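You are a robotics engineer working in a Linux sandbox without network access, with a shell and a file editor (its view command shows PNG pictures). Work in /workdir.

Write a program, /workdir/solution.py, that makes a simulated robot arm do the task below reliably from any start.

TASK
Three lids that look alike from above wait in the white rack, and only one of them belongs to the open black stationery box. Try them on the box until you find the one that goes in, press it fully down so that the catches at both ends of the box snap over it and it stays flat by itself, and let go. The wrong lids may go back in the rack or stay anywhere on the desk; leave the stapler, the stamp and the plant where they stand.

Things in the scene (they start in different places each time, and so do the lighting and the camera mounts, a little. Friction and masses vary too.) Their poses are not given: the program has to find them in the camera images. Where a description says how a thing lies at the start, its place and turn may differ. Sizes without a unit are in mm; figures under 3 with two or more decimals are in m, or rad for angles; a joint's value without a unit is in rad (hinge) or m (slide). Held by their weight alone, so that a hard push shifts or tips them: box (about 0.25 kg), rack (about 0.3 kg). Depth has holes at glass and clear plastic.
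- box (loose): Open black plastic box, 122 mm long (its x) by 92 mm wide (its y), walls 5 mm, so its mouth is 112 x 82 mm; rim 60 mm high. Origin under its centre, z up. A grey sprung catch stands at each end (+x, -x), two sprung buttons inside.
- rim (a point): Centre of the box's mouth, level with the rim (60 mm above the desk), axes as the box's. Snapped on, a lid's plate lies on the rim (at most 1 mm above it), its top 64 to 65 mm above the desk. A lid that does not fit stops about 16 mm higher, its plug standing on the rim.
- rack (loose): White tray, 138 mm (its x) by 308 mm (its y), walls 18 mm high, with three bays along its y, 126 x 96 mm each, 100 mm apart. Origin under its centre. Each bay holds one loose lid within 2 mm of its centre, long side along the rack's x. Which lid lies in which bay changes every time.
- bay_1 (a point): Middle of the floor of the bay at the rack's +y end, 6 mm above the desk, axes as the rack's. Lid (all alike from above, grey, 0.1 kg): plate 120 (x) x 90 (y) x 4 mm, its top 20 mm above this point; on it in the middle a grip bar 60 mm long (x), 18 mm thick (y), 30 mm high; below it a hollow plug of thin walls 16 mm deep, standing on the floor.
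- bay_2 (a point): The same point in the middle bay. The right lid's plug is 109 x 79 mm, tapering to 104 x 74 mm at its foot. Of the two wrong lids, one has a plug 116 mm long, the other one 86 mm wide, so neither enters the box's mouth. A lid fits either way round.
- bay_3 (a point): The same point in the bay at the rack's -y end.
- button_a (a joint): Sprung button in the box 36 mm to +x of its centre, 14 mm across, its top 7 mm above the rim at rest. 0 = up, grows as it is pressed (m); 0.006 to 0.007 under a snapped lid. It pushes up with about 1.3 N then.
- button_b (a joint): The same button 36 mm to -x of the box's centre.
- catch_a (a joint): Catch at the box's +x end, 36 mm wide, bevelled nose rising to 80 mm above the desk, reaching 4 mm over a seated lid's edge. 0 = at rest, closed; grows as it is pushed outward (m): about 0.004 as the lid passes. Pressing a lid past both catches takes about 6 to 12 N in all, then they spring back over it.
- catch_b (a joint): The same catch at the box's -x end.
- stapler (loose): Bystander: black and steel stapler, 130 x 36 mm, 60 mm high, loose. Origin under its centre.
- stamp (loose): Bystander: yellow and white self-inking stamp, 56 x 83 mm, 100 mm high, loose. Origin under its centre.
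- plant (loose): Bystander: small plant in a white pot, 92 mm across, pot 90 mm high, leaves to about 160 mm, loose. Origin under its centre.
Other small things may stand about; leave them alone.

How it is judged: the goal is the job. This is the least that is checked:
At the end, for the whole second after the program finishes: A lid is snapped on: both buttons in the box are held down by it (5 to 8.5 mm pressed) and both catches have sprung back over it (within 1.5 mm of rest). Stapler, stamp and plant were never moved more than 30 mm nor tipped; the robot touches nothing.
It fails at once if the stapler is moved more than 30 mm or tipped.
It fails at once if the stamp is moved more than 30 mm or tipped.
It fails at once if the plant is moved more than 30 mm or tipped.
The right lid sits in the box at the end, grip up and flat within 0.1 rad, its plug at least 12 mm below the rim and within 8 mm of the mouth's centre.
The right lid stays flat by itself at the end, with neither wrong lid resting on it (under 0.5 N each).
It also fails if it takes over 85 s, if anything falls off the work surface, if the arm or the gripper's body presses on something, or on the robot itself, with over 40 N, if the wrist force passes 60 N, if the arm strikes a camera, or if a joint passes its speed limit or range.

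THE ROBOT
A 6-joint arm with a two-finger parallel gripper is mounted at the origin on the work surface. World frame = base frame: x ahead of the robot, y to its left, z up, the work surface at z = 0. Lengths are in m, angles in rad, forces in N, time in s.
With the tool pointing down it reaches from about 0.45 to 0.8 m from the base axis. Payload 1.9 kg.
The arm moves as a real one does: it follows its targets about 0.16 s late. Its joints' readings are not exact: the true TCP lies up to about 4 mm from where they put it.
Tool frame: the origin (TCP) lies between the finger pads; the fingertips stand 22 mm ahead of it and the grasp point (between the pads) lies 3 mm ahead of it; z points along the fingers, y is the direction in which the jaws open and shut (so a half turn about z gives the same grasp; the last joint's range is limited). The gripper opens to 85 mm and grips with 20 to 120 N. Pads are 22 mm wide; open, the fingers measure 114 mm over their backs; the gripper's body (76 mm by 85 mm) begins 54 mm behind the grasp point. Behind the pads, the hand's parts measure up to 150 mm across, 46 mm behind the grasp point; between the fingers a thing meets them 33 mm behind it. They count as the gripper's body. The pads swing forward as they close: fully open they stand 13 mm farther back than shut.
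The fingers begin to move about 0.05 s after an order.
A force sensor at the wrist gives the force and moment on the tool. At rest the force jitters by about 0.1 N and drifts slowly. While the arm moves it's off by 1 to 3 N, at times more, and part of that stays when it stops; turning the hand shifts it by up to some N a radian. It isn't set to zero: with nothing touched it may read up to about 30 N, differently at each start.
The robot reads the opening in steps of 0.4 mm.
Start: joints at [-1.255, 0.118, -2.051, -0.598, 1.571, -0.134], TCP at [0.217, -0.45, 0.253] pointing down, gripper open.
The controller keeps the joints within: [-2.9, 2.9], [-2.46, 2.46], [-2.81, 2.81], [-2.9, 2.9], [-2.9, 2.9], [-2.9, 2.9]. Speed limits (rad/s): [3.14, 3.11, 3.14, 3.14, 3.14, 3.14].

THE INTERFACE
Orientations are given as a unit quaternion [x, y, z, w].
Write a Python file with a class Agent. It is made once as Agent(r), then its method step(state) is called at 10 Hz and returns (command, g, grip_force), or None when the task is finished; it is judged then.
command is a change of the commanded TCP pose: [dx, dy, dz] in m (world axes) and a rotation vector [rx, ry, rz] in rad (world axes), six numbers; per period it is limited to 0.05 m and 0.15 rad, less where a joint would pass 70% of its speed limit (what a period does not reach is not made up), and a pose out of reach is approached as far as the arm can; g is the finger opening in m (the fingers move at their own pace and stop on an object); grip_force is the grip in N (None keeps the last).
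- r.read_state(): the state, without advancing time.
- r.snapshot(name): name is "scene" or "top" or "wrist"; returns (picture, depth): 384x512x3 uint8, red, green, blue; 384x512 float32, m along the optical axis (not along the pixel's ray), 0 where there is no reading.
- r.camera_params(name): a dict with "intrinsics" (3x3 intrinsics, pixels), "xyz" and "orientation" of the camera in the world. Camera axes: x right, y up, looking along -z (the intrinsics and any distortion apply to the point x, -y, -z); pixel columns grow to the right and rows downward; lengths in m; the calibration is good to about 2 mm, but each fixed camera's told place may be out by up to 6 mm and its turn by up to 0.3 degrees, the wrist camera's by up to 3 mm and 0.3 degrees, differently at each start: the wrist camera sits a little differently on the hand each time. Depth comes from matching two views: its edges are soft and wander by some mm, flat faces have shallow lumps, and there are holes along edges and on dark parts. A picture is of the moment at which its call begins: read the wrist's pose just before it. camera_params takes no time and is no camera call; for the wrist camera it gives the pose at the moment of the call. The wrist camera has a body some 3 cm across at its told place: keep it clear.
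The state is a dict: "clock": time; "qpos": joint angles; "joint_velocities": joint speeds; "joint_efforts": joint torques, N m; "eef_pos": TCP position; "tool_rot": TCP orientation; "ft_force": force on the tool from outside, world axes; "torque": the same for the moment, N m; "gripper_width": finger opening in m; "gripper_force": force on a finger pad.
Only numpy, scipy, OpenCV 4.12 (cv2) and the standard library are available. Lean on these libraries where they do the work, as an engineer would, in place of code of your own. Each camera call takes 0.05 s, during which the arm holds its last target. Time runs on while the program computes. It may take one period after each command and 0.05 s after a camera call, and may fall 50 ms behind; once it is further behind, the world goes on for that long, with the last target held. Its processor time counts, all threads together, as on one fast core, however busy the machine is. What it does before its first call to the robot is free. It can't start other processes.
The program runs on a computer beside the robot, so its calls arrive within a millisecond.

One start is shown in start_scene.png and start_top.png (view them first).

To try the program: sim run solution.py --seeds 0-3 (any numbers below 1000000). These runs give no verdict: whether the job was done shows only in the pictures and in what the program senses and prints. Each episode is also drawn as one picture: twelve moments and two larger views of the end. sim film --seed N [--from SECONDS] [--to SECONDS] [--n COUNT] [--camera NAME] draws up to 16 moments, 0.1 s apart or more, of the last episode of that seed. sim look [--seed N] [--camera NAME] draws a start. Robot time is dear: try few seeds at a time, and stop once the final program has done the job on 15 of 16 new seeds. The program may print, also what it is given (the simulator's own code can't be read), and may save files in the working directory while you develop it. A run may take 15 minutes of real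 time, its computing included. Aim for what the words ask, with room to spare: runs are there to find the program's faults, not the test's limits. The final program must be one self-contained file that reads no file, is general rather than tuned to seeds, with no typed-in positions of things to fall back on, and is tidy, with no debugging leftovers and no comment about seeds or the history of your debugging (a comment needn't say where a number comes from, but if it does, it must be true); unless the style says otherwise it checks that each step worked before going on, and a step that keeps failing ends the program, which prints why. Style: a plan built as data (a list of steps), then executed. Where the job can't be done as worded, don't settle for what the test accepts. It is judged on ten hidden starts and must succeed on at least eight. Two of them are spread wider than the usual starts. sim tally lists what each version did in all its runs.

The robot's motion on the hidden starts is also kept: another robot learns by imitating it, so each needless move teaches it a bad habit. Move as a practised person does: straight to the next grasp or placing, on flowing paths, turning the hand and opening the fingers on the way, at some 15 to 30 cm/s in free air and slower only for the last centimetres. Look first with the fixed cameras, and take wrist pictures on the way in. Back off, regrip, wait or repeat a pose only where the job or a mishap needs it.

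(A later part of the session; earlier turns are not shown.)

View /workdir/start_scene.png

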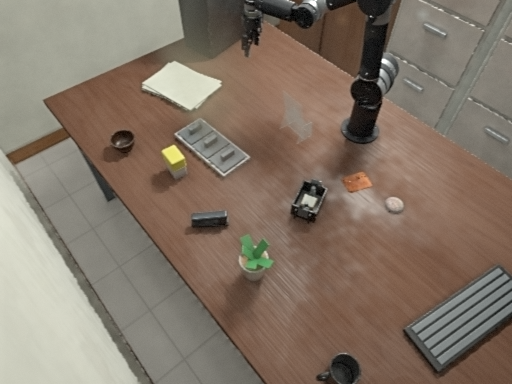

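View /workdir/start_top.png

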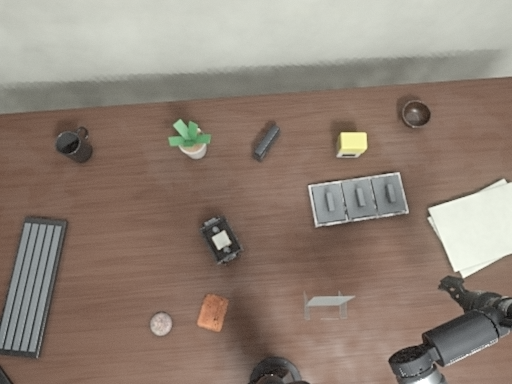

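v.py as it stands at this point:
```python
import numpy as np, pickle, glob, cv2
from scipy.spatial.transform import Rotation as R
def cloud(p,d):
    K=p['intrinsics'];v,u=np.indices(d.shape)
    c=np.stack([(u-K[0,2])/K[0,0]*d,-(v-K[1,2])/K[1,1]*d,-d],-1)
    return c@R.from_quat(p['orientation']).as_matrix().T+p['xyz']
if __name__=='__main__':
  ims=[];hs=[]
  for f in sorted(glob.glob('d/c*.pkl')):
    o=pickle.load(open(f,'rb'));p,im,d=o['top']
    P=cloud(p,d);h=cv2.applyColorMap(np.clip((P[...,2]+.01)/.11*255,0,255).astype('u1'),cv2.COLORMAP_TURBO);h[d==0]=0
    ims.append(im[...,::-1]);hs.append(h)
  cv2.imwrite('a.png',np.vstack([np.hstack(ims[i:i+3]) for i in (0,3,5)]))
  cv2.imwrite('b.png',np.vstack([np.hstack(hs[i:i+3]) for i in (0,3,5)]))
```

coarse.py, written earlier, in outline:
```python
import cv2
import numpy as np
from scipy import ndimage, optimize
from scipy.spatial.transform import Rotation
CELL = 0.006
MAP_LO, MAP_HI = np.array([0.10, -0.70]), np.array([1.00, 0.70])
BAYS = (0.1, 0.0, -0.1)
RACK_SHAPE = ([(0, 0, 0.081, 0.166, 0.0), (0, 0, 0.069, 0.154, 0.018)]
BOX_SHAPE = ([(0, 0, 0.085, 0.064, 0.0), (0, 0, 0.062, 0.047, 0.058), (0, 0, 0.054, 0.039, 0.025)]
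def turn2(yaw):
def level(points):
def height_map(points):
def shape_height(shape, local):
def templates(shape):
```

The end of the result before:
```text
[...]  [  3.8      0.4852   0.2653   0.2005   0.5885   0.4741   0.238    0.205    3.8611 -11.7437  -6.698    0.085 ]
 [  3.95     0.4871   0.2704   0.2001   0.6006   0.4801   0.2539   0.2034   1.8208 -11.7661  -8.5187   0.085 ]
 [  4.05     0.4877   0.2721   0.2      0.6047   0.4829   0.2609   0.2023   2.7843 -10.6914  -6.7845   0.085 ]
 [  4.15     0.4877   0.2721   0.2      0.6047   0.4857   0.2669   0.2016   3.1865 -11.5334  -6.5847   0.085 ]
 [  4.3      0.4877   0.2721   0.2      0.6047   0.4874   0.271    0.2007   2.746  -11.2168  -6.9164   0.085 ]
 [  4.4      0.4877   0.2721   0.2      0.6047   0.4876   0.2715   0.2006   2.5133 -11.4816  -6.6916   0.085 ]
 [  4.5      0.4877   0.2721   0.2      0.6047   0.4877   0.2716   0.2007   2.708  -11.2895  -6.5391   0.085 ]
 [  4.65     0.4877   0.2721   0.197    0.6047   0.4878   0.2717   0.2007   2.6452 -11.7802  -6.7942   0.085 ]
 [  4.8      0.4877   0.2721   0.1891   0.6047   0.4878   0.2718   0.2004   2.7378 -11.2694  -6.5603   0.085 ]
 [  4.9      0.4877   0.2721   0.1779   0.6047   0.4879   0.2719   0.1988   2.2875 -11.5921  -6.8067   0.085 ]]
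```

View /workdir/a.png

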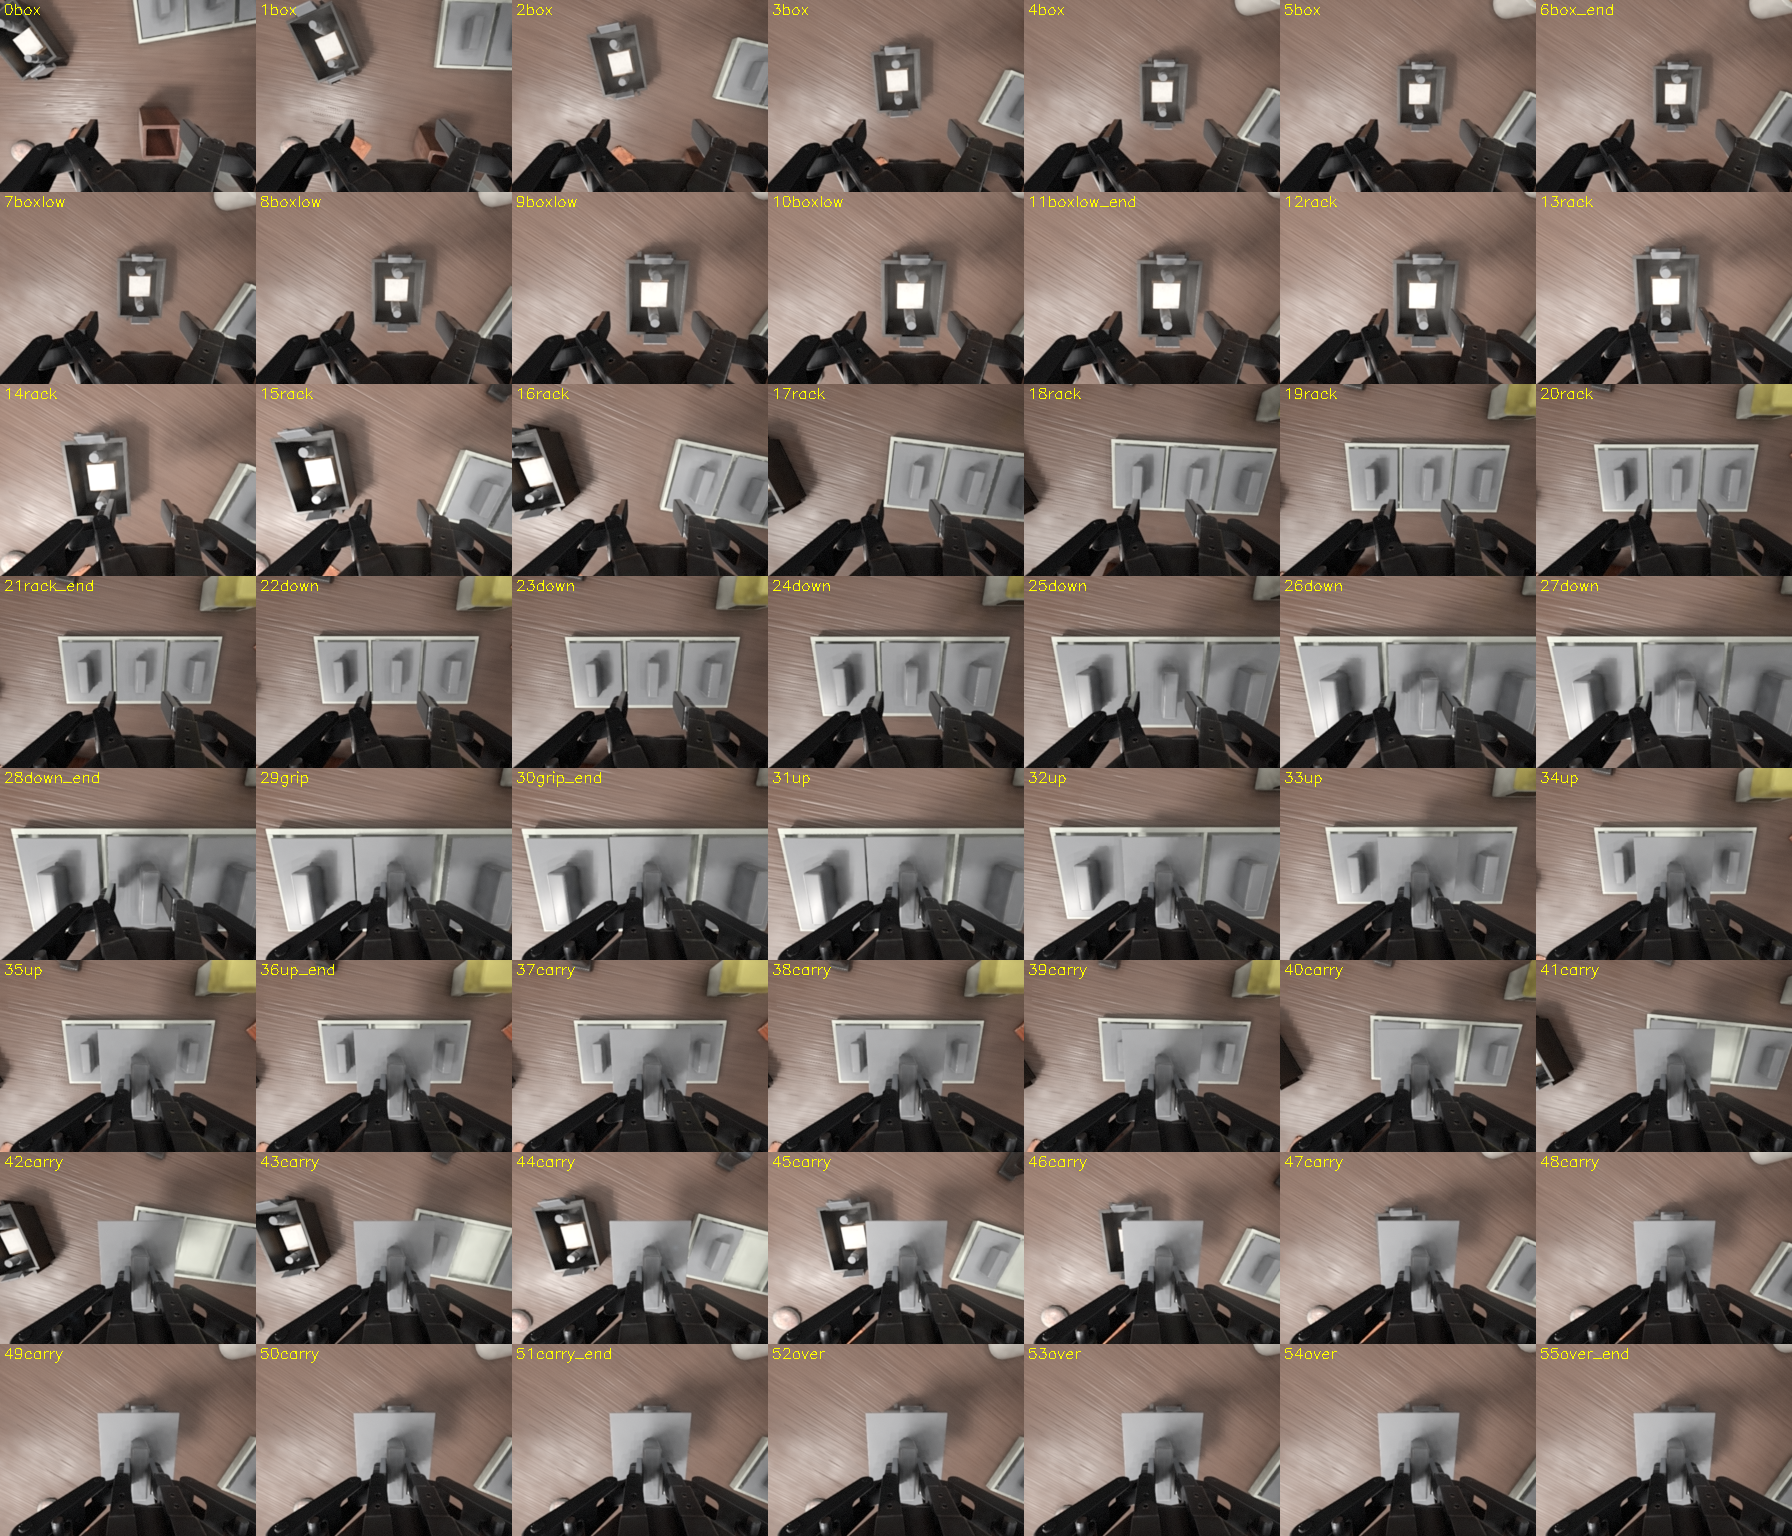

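```bash
cd /workdir; cat > t3.py <<'E'
from v import *; from coarse import turn2
rack,box,tr=pickle.load(open('d/w487.pkl','rb'))
log=[pickle.load(open(f,'rb')) for f in sorted(glob.glob('d/f487*'))]
def ortho(P,pose,z0,z1,ax=(0,1)):
    L=np.c_[(P[:,:2]-pose[:2])@turn2(pose[2]),P[:,2]-(z0+z1)/2]
    k=(np.abs(L[:,:2])<.085).all(1)&(P[:,2]<z1+.01)&(P[:,2]>z0-.01);L=L[k];z=P[k,2];o=np.argsort(z)
    im=np.zeros((440,440,3),'u1');col=cv2.applyColorMap(np.clip((z-z0)/(z1-z0)*255,0,255).astype('u1')[:,None],cv2.COLORMAP_TURBO)[:,0]
    for i in o: cv2.circle(im,(int(220+L[i,ax[0]]*2500),int(220-L[i,ax[1]]*2500)),1,col[i].tolist(),-1)
    return im
rows=[]
for i in (11,44,21,44):
    tag,st,p,im,d=log[i];P=cloud(p,d)[d>0]
    n=len(rows);pose=(box,box,rack,None)[n];z=(0,.085)
    if n==3:
        x=R.from_quat(st['tool_rot']).as_matrix()[:,0];pose=np.r_[st['eef_pos'][:2],np.arctan2(x[1],x[0])];z=(st['eef_pos'][2]-.05,st['eef_pos'][2]+.01)
    h=cv2.applyColorMap(np.clip((cloud(p,d)[...,2]-z[0])/(z[1]-z[0])*255,0,255).astype('u1'),cv2.COLORMAP_TURBO);h[d==0]=0
    c=[(180,100),(20,60),(180,80),(180,110)][n];cr=lambda a:cv2.resize(a[c[1]:c[1]+220,c[0]:c[0]+220],None,fx=2,fy=2,interpolation=0)
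    rows.append(np.hstack([cr(im[...,::-1]),cr(h),ortho(P,pose,*z),ortho(P,pose,*z,(0,2))]))
cv2.imwrite('a.png',np.vstack(rows))
E
python3 t3.py
```

View /workdir/a.png

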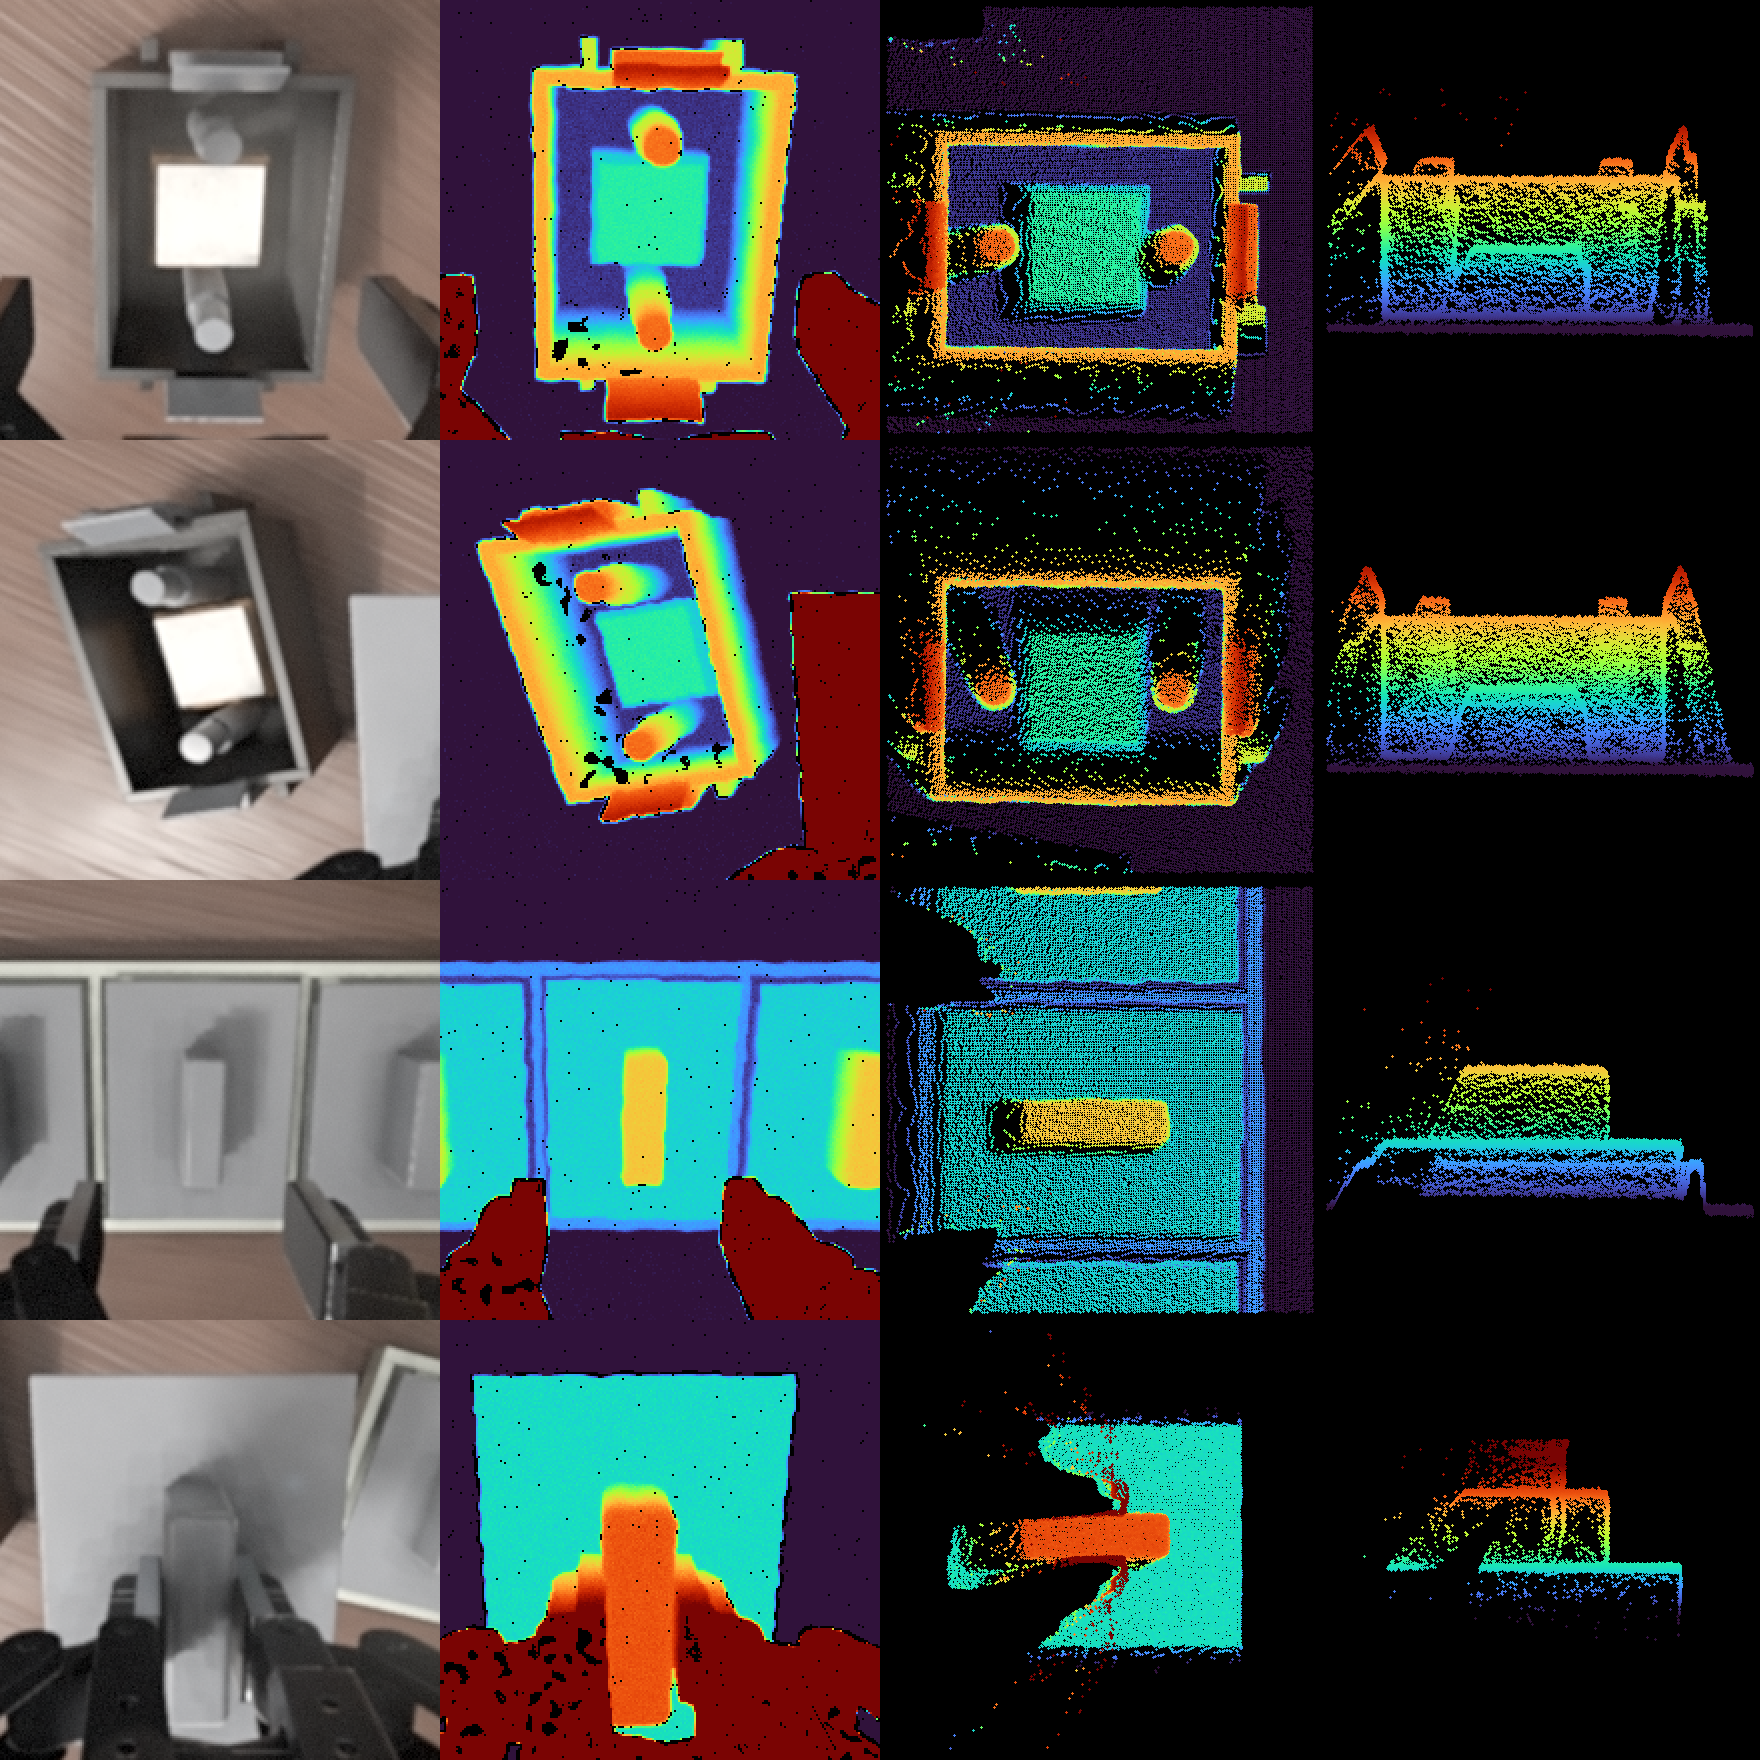

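```bash
cd /workdir; cat > solution.py <<'E'
"""Try the lids from the rack on the box until one goes in, and snap it on.

The top camera finds rack and box. The wrist camera measures each lid and the box's rim
on the way in; the held lid is measured too, so that the camera's mounting error cancels.
The height at which a lid stops under a steady push tells whether it fits.

Poses are arrays (x, y, z, yaw) with the tool pointing down. Units: m, rad, N, s.
"""
from dataclasses import dataclass
from typing import Callable, Optional

import cv2
import numpy as np
from scipy import ndimage, optimize
from scipy.spatial import cKDTree
from scipy.spatial.transform import Rotation

# The things.
BAYS = (0.1, 0.0, -0.1)
PLATE_HALF = np.array([0.060, 0.045])
PLATE_THICKNESS = 0.004
PLUG_DEPTH = 0.016
BAR_HALF = np.array([0.030, 0.009])
BAR_HEIGHT = 0.030
BAR_TOP = 0.056                           # of a lid in the rack
RIM_HEIGHT = 0.060
RIM_HALF = np.array([0.0585, 0.0435])     # to the middle of the walls

# Shapes from above: blocks (x, y, half x, half y, height), later ones covering earlier ones.
# The first block is the bare desk around the thing.
RACK_SHAPE = ([(0, 0, 0.081, 0.166, 0.0), (0, 0, 0.069, 0.154, 0.018)]
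              + [(0, y, *PLATE_HALF, BAR_TOP - BAR_HEIGHT) for y in BAYS]
              + [(0, y, *BAR_HALF, BAR_TOP) for y in BAYS])
BOX_SHAPE = ([(0, 0, 0.085, 0.064, 0.0), (0, 0, 0.072, 0.028, 0.045),
              (0, 0, 0.062, 0.047, RIM_HEIGHT), (0, 0, 0.054, 0.039, 0.012),
              (0, 0, 0.024, 0.024, 0.032)]
             + [(s * 0.063, 0, 0.006, 0.018, 0.075) for s in (1, -1)]
             + [(s * 0.036, 0, 0.007, 0.007, 0.060) for s in (1, -1)])

# The height map of the desk within the arm's reach.
CELL = 0.006
MAP_LO, MAP_HI = np.array([0.10, -0.70]), np.array([0.95, 0.70])

# Motion.
PERIOD = 0.1
SPEED = 0.28
ACCELERATION = 0.6
BRAKING = 0.35
TURN_RATE = 1.1
CORNER = 0.10                             # longest stretch cut off at a corner
MIN_RADIUS = 0.46                         # paths bend round the base at about this distance
CARRY_HEIGHT = 0.185
BUMP_FORCE = 20.0

# Gripping and pressing.
OPENING = 0.044
GRIP_FORCE = 70.0
PRESS_FORCE = 20.0
ATTEMPTS = 3
ROUNDS = 2


class StepFailed(Exception):
    """A step's check did not pass; the message says why."""


# ---------------------------------------------------------------- geometry

def turn(yaw):
    return np.array([[np.cos(yaw), -np.sin(yaw)], [np.sin(yaw), np.cos(yaw)]])


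def seen_from(pose, points):
    """World points in the frame of a pose."""
    return np.c_[(points[:, :2] - pose[:2]) @ turn(pose[3]), points[:, 2] - pose[2]]


def shifted(pose, x=0.0, y=0.0, z=0.0):
    """A pose moved along its own axes."""
    return pose + np.r_[turn(pose[3]) @ (x, y), z, 0.0]


def facing_outward(pose):
    """Of a pose and its half turn, the one whose x axis points away from the base."""
    half_turns = np.round((pose[3] - np.arctan2(pose[1], pose[0])) / np.pi)
    return np.r_[pose[:3], pose[3] - half_turns * np.pi]


def apart(a, b):
    """Horizontal distance."""
    return np.linalg.norm(a[:2] - b[:2])


def within(points, x, y, z):
    """The points inside a centred block of the given half sizes."""
    return points[(np.abs(points) < (x, y, z)).all(axis=1)]


# ---------------------------------------------------------------- seeing

def point_cloud(robot, camera):
    params = robot.camera_params(camera)
    depth = robot.snapshot(camera)[1]
    rows, cols = np.nonzero(depth)
    k, d = params["intrinsics"], depth[rows, cols]
    local = np.c_[(cols - k[0, 2]) / k[0, 0] * d, (k[1, 2] - rows) / k[1, 1] * d, -d]
    return local @ Rotation.from_quat(params["orientation"]).as_matrix().T + params["xyz"]


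def above_desk(points):
    """The points over the mapped area, with heights counted from the fitted desk plane."""
    mapped = ((points[:, :2] > MAP_LO) & (points[:, :2] < MAP_HI)).all(axis=1)
    points = points[mapped & (points[:, 2] > -0.03)]
    desk = points[points[:, 2] < 0.02][::7]
    for band in (0.008, 0.005, 0.004):
        plane = np.linalg.lstsq(np.c_[desk[:, :2], np.ones(len(desk))], desk[:, 2], rcond=None)[0]
        desk = desk[np.abs(desk[:, 2] - desk[:, :2] @ plane[:2] - plane[2]) < band]
    return np.c_[points[:, :2], points[:, 2] - points[:, :2] @ plane[:2] - plane[2]]


def height_map(points):
    """Mean height per cell; an empty cell takes that of its nearest neighbour."""
    size = np.round((MAP_HI - MAP_LO) / CELL).astype(int) + 1
    index = np.ravel_multi_index(np.round((points[:, :2] - MAP_LO) / CELL).astype(int).T, size)
    count = np.bincount(index, minlength=size.prod()).reshape(size)
    total = np.bincount(index, points[:, 2], size.prod()).reshape(size)
    nearest = ndimage.distance_transform_edt(count == 0, return_distances=False, return_indices=True)
    return np.minimum(total / np.maximum(count, 1), 0.09)[tuple(nearest)].astype(np.float32)


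def shape_height(shape, xy):
    """Height of a shape at points of its own frame, with edges one cell wide."""
    height = np.zeros(xy.shape[:-1])
    for x, y, half_x, half_y, top in shape:
        inside = np.minimum(half_x - np.abs(xy[..., 0] - x), half_y - np.abs(xy[..., 1] - y))
        height += np.clip(0.5 + inside / CELL, 0, 1) * (top - height)
    return height


class Finder:
    """Finds a shape in the height map by template matching, then fits it to the points."""

    def __init__(self, name, shape, tolerance):
        self.name, self.shape, self.tolerance = name, shape, tolerance
        self.half = np.array(shape[0][2:4])
        self.templates = []
        for yaw in np.radians(np.arange(-90, 90, 7.5)):
            n = np.ceil(np.abs(turn(yaw)) @ self.half / CELL).astype(int)
            xy = np.moveaxis(np.mgrid[-n[0]:n[0] + 1, -n[1]:n[1] + 1], 0, -1) * CELL @ turn(yaw)
            mask = (np.abs(xy) <= self.half).all(axis=-1)
            self.templates.append((yaw, n, np.float32(shape_height(shape, xy)), np.float32(mask)))

    def find(self, heights, points):
        matches = []
        for yaw, n, template, mask in self.templates:
            costs = cv2.matchTemplate(heights, template, cv2.TM_SQDIFF, mask=mask)
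            cost, _, (col, row), _ = cv2.minMaxLoc(costs)
            matches.append((cost / mask.sum(), *(MAP_LO + (n + (row, col)) * CELL), yaw))
        guess = np.array(min(matches)[1:])
        near = points[(np.abs((points[:, :2] - guess[:2]) @ turn(guess[2])) < self.half).all(axis=1)]
        fit = optimize.least_squares(
            lambda p: shape_height(self.shape, (near[:, :2] - p[:2]) @ turn(p[2])) - near[:, 2],
            guess, loss="soft_l1", f_scale=0.005, x_scale=(0.005, 0.005, 0.05), max_nfev=12)
        if not np.abs(fit.fun).mean() < self.tolerance:
            raise StepFailed(f"nothing on the desk looks like the {self.name}")
        return facing_outward(np.r_[fit.x[:2], 0.0, fit.x[2]])


def main_level(points, band=0.002):
    """The points that lie at the most common height."""
    if len(points) == 0:
        return points
    z = np.sort(points[:, 2])
    crowd = np.searchsorted(z, z + band / 2) - np.searchsorted(z, z - band / 2)
    return points[np.abs(points[:, 2] - z[crowd.argmax()]) < band]


def face_centre(points, half):
    """Centre of a level rectangle along x, from its +x end (fingers hide the other), or None."""
    face = main_level(points)
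    if len(face) < 150:
        return None
    end = np.quantile(face[:, 0], 0.995)
    left, right = np.quantile(face[face[:, 0] > end - 0.025, 1], (0.01, 0.99))
    if abs(right - left - 2 * half[1]) > 0.005:
        return None
    return np.array([end - half[0], (left + right) / 2, np.median(face[:, 2])])


def rim_points(points, rim):
    """The world points on top of the box's walls, given about where the rim is."""
    near = within(seen_from(rim, points), 0.085, 0.070, 0.010)
    top = main_level(near)
    return np.c_[top[:, :2] @ turn(rim[3]).T, top[:, 2]] + rim[:3]


def fit_rim(points, rim):
    """The rim's pose fitted to points on top of the walls, or None if too little of it shows."""
    if len(points) < 150:
        return None
    points = points[::1 + len(points) // 1500]

    def beyond_walls(p):
        return np.abs((points[:, :2] - p[:2]) @ turn(p[2])) - RIM_HALF

    guess = rim[[0, 1, 3]]
    for loss in ("soft_l1", "cauchy"):
        guess = optimize.least_squares(lambda p: beyond_walls(p).max(axis=1), guess, loss=loss,
                                       f_scale=0.003, x_scale=(0.003, 0.003, 0.05), max_nfev=15).x
    beyond = beyond_walls(guess)
    on_wall = np.abs(beyond.max(axis=1)) < 0.004
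    on_ends, on_sides = np.bincount(beyond[on_wall].argmax(axis=1), minlength=2)
    if on_wall.mean() < 0.75 or on_ends < 40 or on_sides < 120:
        return None
    return np.r_[guess[:2], np.median(points[on_wall, 2]), guess[2]]


def closure(points, rim):
    """For each end of the closed box: the gap under the plate, and the catch's reach over it."""
    local = within(seen_from(rim, points), 0.075, 0.040, 0.026)
    gaps, reaches = [], []
    for end in (1, -1):
        x, y, z = (local * (end, 1, 1)).T
        plate = z[(x > 0.036) & (x < 0.052)]
        nose = x[(x > 0.045) & (np.abs(y) < 0.014) & (z > 0.008) & (z < 0.012)]
        if len(plate) < 50 or len(nose) < 10:
            raise StepFailed("an end of the closed box is not to be seen")
        gaps.append(np.median(plate) - PLATE_THICKNESS)
        reaches.append(PLATE_HALF[0] - np.quantile(nose, 0.1))
    return np.array(gaps), np.array(reaches)


# ---------------------------------------------------------------- moving

class Path:
    """A timed path from pose to pose through via points, with rounded corners.

    The first and last stretches stay straight over the lengths in `straight`.
    """

    def __init__(self, start, vias, goal, straight=(0.0, 0.0), end_speed=0.0):
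        self.goal = goal
        xyz = self.rounded(np.array([start[:3], *vias, goal[:3]]), straight)
        steps = np.diff(xyz, axis=0)
        ds = np.maximum(np.linalg.norm(steps, axis=1), 1e-9)
        across = np.r_[0, np.cumsum(np.linalg.norm(steps[:, :2], axis=1) + 1e-9)]
        yaw = start[3] + (goal[3] - start[3]) * (1 - np.cos(np.pi * across / across[-1])) / 2
        self.poses = np.c_[xyz, yaw]

        bend = np.linalg.norm(np.diff(steps / ds[:, None], axis=0), axis=1) / ds[1:]
        twist = np.abs(np.diff(yaw) / ds)[1:]
        limit = np.minimum(np.sqrt(1.5 * ACCELERATION / (bend + 1e-6)), TURN_RATE / (twist + 1e-6))
        speed = np.r_[0.0, np.clip(limit, 0.005, SPEED), end_speed]
        for i, d in enumerate(ds):
            speed[i + 1] = min(speed[i + 1], np.sqrt(speed[i] ** 2 + 2 * ACCELERATION * d))
        for i, d in reversed(list(enumerate(ds))):
            speed[i] = min(speed[i], np.sqrt(speed[i + 1] ** 2 + 2 * BRAKING * d))
        self.times = np.r_[0, np.cumsum(2 * ds / (speed[1:] + speed[:-1]))]
        self.duration = self.times[-1]

    @staticmethod
    def rounded(corners, straight):
        """Evenly spaced points along the corners' polyline, each corner cut by a parabola."""
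        legs = np.diff(corners, axis=0)
        lengths = np.maximum(np.linalg.norm(legs, axis=1), 1e-9)
        room = lengths / 2
        room[[0, -1]] = lengths[[0, -1]] - straight
        cuts = legs * (np.clip(room, 0, CORNER) / lengths)[:, None]
        u = np.linspace(0, 1, 200)[:, None]
        arcs = [corner - cuts[i] * (1 - u) ** 2 + cuts[i + 1] * u ** 2
                for i, corner in enumerate(corners[1:-1])]
        line = np.vstack([corners[0], *arcs, corners[-1]])
        s = np.r_[0, np.cumsum(np.linalg.norm(np.diff(line, axis=0), axis=1))]
        even = np.linspace(0, s[-1], 5 + int(s[-1] / 0.003))
        return np.column_stack([np.interp(even, s, column) for column in line.T])

    def at(self, time):
        return np.array([np.interp(time, self.times, column) for column in self.poses.T])


def round_the_base(a, b, height):
    """A via point that keeps the way from a to b off the base, if one is needed."""
    line = np.linspace(a[:2], b[:2], 21)
    radii = np.linalg.norm(line, axis=1)
    wanted = min(MIN_RADIUS, radii[0], radii[-1])
    if radii.min() > wanted - 0.02:
        return []
    return [np.r_[line[radii.argmin()] * wanted / radii.min(), height]]


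class Arm:
    """Keeps the commanded pose. Its moves are generators that yield one command per period."""

    def __init__(self, robot):
        self.robot = robot
        self.state = robot.read_state()
        self.target = self.pose
        self.opening = self.state["gripper_width"]
        self.free_force = self.state["ft_force"]

    @property
    def pose(self):
        x_axis = Rotation.from_quat(self.state["tool_rot"]).apply((1, 0, 0))
        return np.r_[self.state["eef_pos"], np.arctan2(x_axis[1], x_axis[0])]

    @property
    def force(self):
        """The contact force: the reading less its recent level in free air."""
        return self.state["ft_force"] - self.free_force

    def command(self, pose):
        change, self.target = pose - self.target, pose
        return np.r_[change[:3], 0.0, 0.0, change[3]], self.opening, GRIP_FORCE

    def follow(self, path, watch=None):
        """Run along a path. `watch` may return a better goal, which is blended in on the way."""
        wanted, offset = np.zeros(4), np.zeros(4)
        time, clock = PERIOD, self.robot.read_state()["clock"]
        while True:
            goal = watch() if watch else None
            if goal is not None:
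                wanted = goal - path.goal
            now = self.robot.read_state()["clock"]
            time, clock = time + min(now - clock, 1.3 * PERIOD), now
            periods_left = max(1.0, (path.duration - time) / PERIOD - 3)
            limit = np.array([0.006, 0.006, 0.006, 0.03])
            offset = offset + np.clip((wanted - offset) / min(periods_left, 3), -limit, limit)
            yield self.command(path.at(time) + offset)
            if time > 0.5:
                if np.linalg.norm(self.force) > BUMP_FORCE:
                    yield self.command(shifted(self.pose, z=0.005))
                    raise StepFailed("the hand bumped into something")
                if time < path.duration - 0.1:
                    self.free_force = self.free_force + 0.3 * np.clip(self.force, -3, 3)
            if time >= path.duration and np.allclose(offset, wanted, atol=1e-4):
                return

    def arrive(self, tolerance):
        """Let the arm catch up with its target."""
        for _ in range(10):
            if np.linalg.norm((self.pose - self.target)[:3]) < tolerance:
                return
            yield self.command(self.target)
        self.target = self.pose
        raise StepFailed("the arm did not reach its target")

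    def set_fingers(self, opening, done):
        self.opening = opening
        for _ in range(15):
            yield self.command(self.target)
            if done(self.state):
                return
        raise StepFailed(f"the fingers stopped at {self.state['gripper_width'] * 1000:.0f} mm")

    def push_down(self, floor):
        """Descend, slower as the force grows, until the hand stands still under the full force."""
        for _ in range(80):
            push, height = self.force[2], self.pose[2]
            change = np.clip(0.00012 * (PRESS_FORCE + 2 - push), -0.001, 0.0015)
            if height < floor:
                raise StepFailed("nothing stopped the lid")
            yield self.command(shifted(self.target, z=-change))
            if min(push, self.force[2]) > PRESS_FORCE - 2 and height - self.pose[2] < 0.0004:
                return
        raise StepFailed("the pressing force did not build up")


# ---------------------------------------------------------------- the job

@dataclass
class Step:
    """One line of the plan. It runs if `when()` holds; `recover` prepares another attempt."""
    name: str
    action: Callable
    args: tuple = ()
    when: Callable = lambda: True
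    recover: Optional[Callable] = None


class Agent:
    def __init__(self, r):
        self.finders = (Finder("rack", RACK_SHAPE, 0.007), Finder("box", BOX_SHAPE, 0.014))
        self.robot = r
        self.arm = Arm(r)
        self.clutter = None     # points on the tall things that stand on the desk
        self.bars = None        # poses of the tops of the lids' grip bars, nearest the box first
        self.rim = None         # pose of the box's mouth
        self.picked_at = None   # hand pose at which the held lid left the rack
        self.plate = None       # middle of the top of the held lid's plate, from the hand
        self.fits = False
        self.commands = self.execute(self.make_plan())

    def step(self, state):
        self.arm.state = state
        return next(self.commands, None)

    def make_plan(self):
        def searching():
            return not self.fits

        plan = [Step("survey the desk", self.survey)]
        for lid in list(range(len(BAYS))) * ROUNDS:
            name = f"lid {lid + 1}"
            plan += [
                Step(f"pick {name}", self.pick, (lid,), searching, self.open_and_rise),
                Step(f"carry {name} to the box", self.carry, (), searching, self.stand_off),
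                Step(f"press {name} down", self.press, (), searching, self.come_in_again),
                Step(f"put {name} back", self.put_back, (), searching),
            ]
        return plan + [
            Step("let go", self.release, when=lambda: self.fits),
            Step("withdraw", self.withdraw),
            Step("check the closed box", self.inspect, (), lambda: self.fits, self.press_again),
        ]

    def execute(self, plan):
        for step in plan:
            if not step.when():
                continue
            for attempt in range(ATTEMPTS):
                try:
                    if attempt and step.recover:
                        yield from step.recover()
                    yield from step.action(*step.args) or ()
                    break
                except StepFailed as reason:
                    print(f"Could not {step.name}: {reason}.")
            else:
                print(f"Stopped: '{step.name}' failed {ATTEMPTS} times.")
                return
        print("The lid is snapped on." if self.fits else "Stopped: none of the lids went in.")

    # Steps.

    def survey(self):
        points = above_desk(point_cloud(self.robot, "top"))
        heights = height_map(points)
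        rack, box = (finder.find(heights, points) for finder in self.finders)
        self.rim = shifted(box, z=RIM_HEIGHT)
        self.bars = sorted((shifted(rack, y=y, z=BAR_TOP) for y in BAYS),
                           key=lambda bar: apart(bar, box))
        self.clutter = points[(points[:, 2] > 0.09) & (points[:, 2] < 0.2)]

    def pick(self, lid):
        arm, seen = self.arm, False

        def watch():
            nonlocal seen
            bar = self.bars[lid]
            if seen or apart(arm.pose, bar) > 0.085:
                return None
            local = seen_from(bar, point_cloud(self.robot, "wrist"))
            error = face_centre(within(local, 0.055, 0.035, 0.012), BAR_HALF)
            if error is None:
                return None
            seen = True
            self.bars = [shifted(other, *error) for other in self.bars]
            return self.bars[lid]

        start, bar = arm.target, self.bars[lid]
        hop = bar[2] + 0.05
        if start[2] < hop:
            vias = [np.r_[start[:2], hop], np.r_[bar[:2], hop]]
        else:
            height = min(start[2], CARRY_HEIGHT)
            vias = [*round_the_base(start, bar, start[2]), np.r_[bar[:2], height]]
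        arm.opening = OPENING
        yield from arm.follow(Path(start, vias, bar, straight=(0.02, 0.025)), watch)
        if not seen:
            raise StepFailed("its grip bar is not to be seen")
        yield from arm.arrive(0.005)
        yield from self.grip()
        self.picked_at = arm.target

    def carry(self):
        arm, rim_cloud, rim_seen = self.arm, np.empty((0, 3)), False
        self.plate = None

        def hover():
            plate = (0.0, 0.0, -BAR_HEIGHT) if self.plate is None else self.plate
            return shifted(self.seat(plate), z=PLUG_DEPTH + 0.003)

        def watch():
            nonlocal rim_cloud, rim_seen
            if not 0.06 < apart(arm.pose, self.rim) < 0.19 or arm.pose[2] < CARRY_HEIGHT - 0.03:
                return None
            points = point_cloud(self.robot, "wrist")
            if self.plate is None:
                self.plate = self.held_plate(points)
            rim_cloud = np.vstack([rim_cloud, rim_points(points, self.rim)])
            rim = fit_rim(rim_cloud, self.rim)
            if rim is not None:
                self.rim, rim_seen = rim, True
            return hover()

        start, goal = arm.target, hover()
        vias = self.overhead(start, *self.side_approach(start), goal)
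        yield from arm.follow(Path(start, vias, goal, (0.03, 0.022), end_speed=0.02), watch)
        if self.plate is None:
            raise StepFailed("the lid is not to be seen level in the hand")
        if not rim_seen:
            raise StepFailed("the box's rim is not to be seen")

    def press(self):
        seat = self.seat(self.plate)[2]
        yield from self.arm.push_down(floor=seat - 0.008)
        proud = self.arm.pose[2] - seat
        print(f"The lid stops {proud * 1000:+.1f} mm from its seat.")
        if 0.003 < proud < PLUG_DEPTH - 0.005:
            raise StepFailed("it jammed part of the way in")
        self.fits = proud <= 0.003

    def put_back(self):
        start, goal = self.arm.target, shifted(self.picked_at, z=0.0005)
        yield from self.arm.follow(Path(start, self.overhead(start, goal), goal, (0.03, 0.035)))
        yield from self.arm.arrive(0.002)
        yield from self.release()

    def release(self):
        yield from self.arm.set_fingers(OPENING, lambda state: state["gripper_width"] > 0.028)

    def withdraw(self):
        yield from self.arm.follow(Path(self.arm.target, [], shifted(self.arm.target, z=0.09)))

    def inspect(self):
        gaps, reaches = closure(point_cloud(self.robot, "wrist"), self.rim)
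        print(f"Gaps under the plate: {np.round(gaps * 1000, 1)} mm; "
              f"the catches reach {np.round(reaches * 1000, 1)} mm over it.")
        if gaps.max() > 0.0025:
            raise StepFailed("the lid does not lie on the rim")

    # Recoveries.

    def open_and_rise(self):
        yield from self.release()
        start = self.arm.target
        yield from self.arm.follow(Path(start, [], np.r_[start[:2], CARRY_HEIGHT, start[3]]))

    def stand_off(self):
        """Take the held lid to the rack's side of the box, from where the camera sees the rim."""
        side = np.sign(seen_from(self.rim, self.picked_at[None])[0, 1])
        start, goal = self.arm.target, shifted(self.rim, y=0.16 * side)
        rise, beside = self.overhead(start, goal)
        yield from self.arm.follow(Path(start, [rise], np.r_[beside, goal[3]], (0.04, 0.0)))

    def come_in_again(self):
        yield from self.stand_off()
        yield from self.carry()

    def press_again(self):
        """Take the lid that lies on the box by its bar and press it once more."""
        bar = shifted(self.rim, z=PLATE_THICKNESS + BAR_HEIGHT + 0.005)
        local = seen_from(bar, point_cloud(self.robot, "wrist"))
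        error = face_centre(within(local, 0.045, 0.025, 0.014), BAR_HALF)
        if error is None:
            raise StepFailed("the lid's grip bar is not to be seen")
        yield from self.arm.follow(Path(self.arm.target, [], shifted(bar, *error)))
        yield from self.arm.arrive(0.005)
        yield from self.grip()
        yield from self.arm.push_down(floor=bar[2] - 0.015)
        yield from self.release()
        yield from self.withdraw()

    # Helpers of the steps.

    def grip(self):
        yield from self.arm.set_fingers(0.0, lambda state: state["gripper_force"] > 0.4 * GRIP_FORCE)
        if abs(self.arm.state["gripper_width"] - 2 * BAR_HALF[1]) > 0.004:
            raise StepFailed("the fingers did not close on the grip bar")

    def held_plate(self, points):
        """The middle of the held plate's top as seen from the hand, or None."""
        local = seen_from(shifted(self.arm.pose, z=-BAR_HEIGHT), points)
        error = face_centre(within(local, 0.08, 0.06, 0.010), PLATE_HALF)
        return None if error is None else error - (0, 0, BAR_HEIGHT)

    def seat(self, plate):
        """The hand's pose when the held plate lies on the rim."""
        return shifted(self.rim, -plate[0], -plate[1], PLATE_THICKNESS - plate[2])

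    def side_approach(self, start):
        """A place to pass beside the box, if the fingers would hide it on the straight way."""
        x, y, _ = seen_from(self.rim, start[None])[0]
        return [shifted(self.rim, 0.05, np.copysign(0.14, y))] if x > 0.45 * abs(y) else []

    def overhead(self, *places):
        """Via points over the places, high enough for a held lid to clear what stands between."""
        line = np.vstack([np.linspace(a[:2], b[:2], 30) for a, b in zip(places, places[1:])])
        tops = np.sort(self.clutter[cKDTree(line).query(self.clutter[:, :2])[0] < 0.085, 2])
        height = max(CARRY_HEIGHT, tops[-5] + 0.075) if len(tops) >= 5 else CARRY_HEIGHT
        return [np.r_[place[:2], height] for place in places]
E
cat > wrap.txt <<'E'

import pickle as _p
_A=Agent; _fr=fit_rim; _fc=face_centre; _pc=point_cloud; _last={}
np.set_printoptions(precision=4,suppress=True,linewidth=170)
def fit_rim(p,r):
    o=_fr(p,r); print('  rim',len(p),None if o is None else np.round((o-r)*1000,1)); return o
def face_centre(p,h):
    o=_fc(p,h); print('  face',h[0],len(p),None if o is None else np.round(o*1000,1)); return o
class _R:
    def __init__(s,r): s.r=r; s.read_state=r.read_state; s.camera_params=r.camera_params
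    def snapshot(s,n):
        p=s.r.camera_params(n); o=s.r.snapshot(n); _last[n]=(p,)+tuple(o); return o
class Agent(_A):
    def __init__(s,r): s.tr=[]; super().__init__(_R(r))
    def step(s,st):
        o=super().step(st)
        s.tr.append(np.r_[st['clock'],s.arm.target,s.arm.pose,s.arm.force,st['gripper_width'],st['gripper_force']])
        if len(s.tr)==1: s.id='%d_%d'%(s.rim[0]*1e3,s.rim[1]*1e3); print('ID',s.id,s.rim,s.bars[1])
        if o is None: _p.dump((np.array(s.tr),_last,s.rim),open('d/r%s.pkl'%s.id,'wb'))
        return o
E
cat solution.py wrap.txt > dbg.py; sim run dbg.py --seeds 0-2
```

```text
seed 0: ran (18.9 s, 0.1 s of it while the program computed)
  peaks (forces smoothed over 0.04 s; joint_speed as a share of its limit): {'wrist_N': 27.8, 'joint_speed': 0.22}
  printed:
    ID 566_-296 [ 0.5661 -0.2969  0.06   -0.4032] [0.586  0.1725 0.056  0.0844]
      face 0.03 1189 [-10.1  -4.1  -1.4]
      face 0.06 16728 [ 0.6 -1.1 -1.5]
      rim 1786 [-8.  -0.1 -1.9 14.5]
      rim 3939 [-0.2  0.  -0.1 -0.8]
      rim 5388 [-0.1  0.1  0.1 -0.5]
      rim 6559 [-0.1  0.1 -0.   0.6]
    The lid stops +16.6 mm from its seat.
      face 0.03 2970 [-0.3  0.1  0.2]
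      face 0.06 16522 [ 0.2 -1.2 -1.2]
      rim 2157 [-1.6  1.3 -0.1  2.4]
      rim 3899 [ 0.1 -0.   0.   0.7]
      rim 5266 [-0.  -0.1 -0.   1.3]
      rim 6357 [-0.1  0.1  0.1  0.8]
    The lid stops +0.7 mm from its seat.
    Gaps under the plate: [1.2 1.7] mm; the catches reach [1.9 3.4] mm over it.
    The lid is snapped on.
seed 1: ran (10.15 s, 0.1 s of it while the program computed)
  peaks (forces smoothed over 0.04 s; joint_speed as a share of its limit): {'wrist_N': 29.51, 'joint_speed': 0.22}
  printed:
    ID 488_272 [0.4883 0.2723 0.06   0.6059] [ 0.5987 -0.1045  0.056   0.1951]
      face 0.03 1223 [-6.2 -8.3 -1.4]
      face 0.06 16568 [ 0.6  1.6 -1.4]
      rim 2173 [  0.9 -13.2  -1.5 -13.7]
      rim 4214 [0.1 0.  0.  0.6]
      rim 5566 [0.1 0.  0.  0.6]
      rim 6720 [ 0.1 -0.1 -0.  -1.7]
    The lid stops +0.1 mm from its seat.
    Gaps under the plate: [1.  1.5] mm; the catches reach [1.5 4.6] mm over it.
    The lid is snapped on.
seed 2: ran (20.91 s, 0.11 s of it while the program computed)
  peaks (forces smoothed over 0.04 s; joint_speed as a share of its limit): {'wrist_N': 47.92, 'joint_speed': 0.25}
  printed:
    ID 502_-204 [ 0.5028 -0.2042  0.06   -0.3675] [ 0.5568  0.25    0.056  -0.2198]
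      face 0.03 1077 [-11.1  -7.6  -1.9]
      face 0.06 16359 [-0.  -1.2 -1.9]
      rim 2212 [-11.6   0.8  -1.   -2.3]
      rim 4391 [-0.  -0.2 -0.1 -2.8]
      rim 5762 [-0.   0.  -0.  -1.8]
      rim 6851 [-0.1 -0.1 -0.   0.4]
    The lid stops +15.2 mm from its seat.
    Could not put lid 1 back: the hand bumped into something.
      face 0.03 2906 [ 0.6  0.7 -0.5]
      face 0.06 16502 [-0.5 -1.2 -0.8]
      rim 1738 [-0.5 -0.2  0.2 -0.9]
      rim 4037 [ 0.   0.  -0.1  1.3]
      rim 5612 [-0.   0.  -0.1  0.4]
      rim 6832 [ 0.   0.1 -0.1 -0.1]
    The lid stops -0.8 mm from its seat.
    Gaps under the plate: [0.3 0.7] mm; the catches reach [0.2 5.1] mm over it.
    The lid is snapped on.
seed 0 drawn, picture: /workdir/pics/film_15_0.png
seed 1 drawn, picture: /workdir/pics/film_15_1.png
seed 2 drawn, picture: /workdir/pics/film_15_2.png
3 run
```

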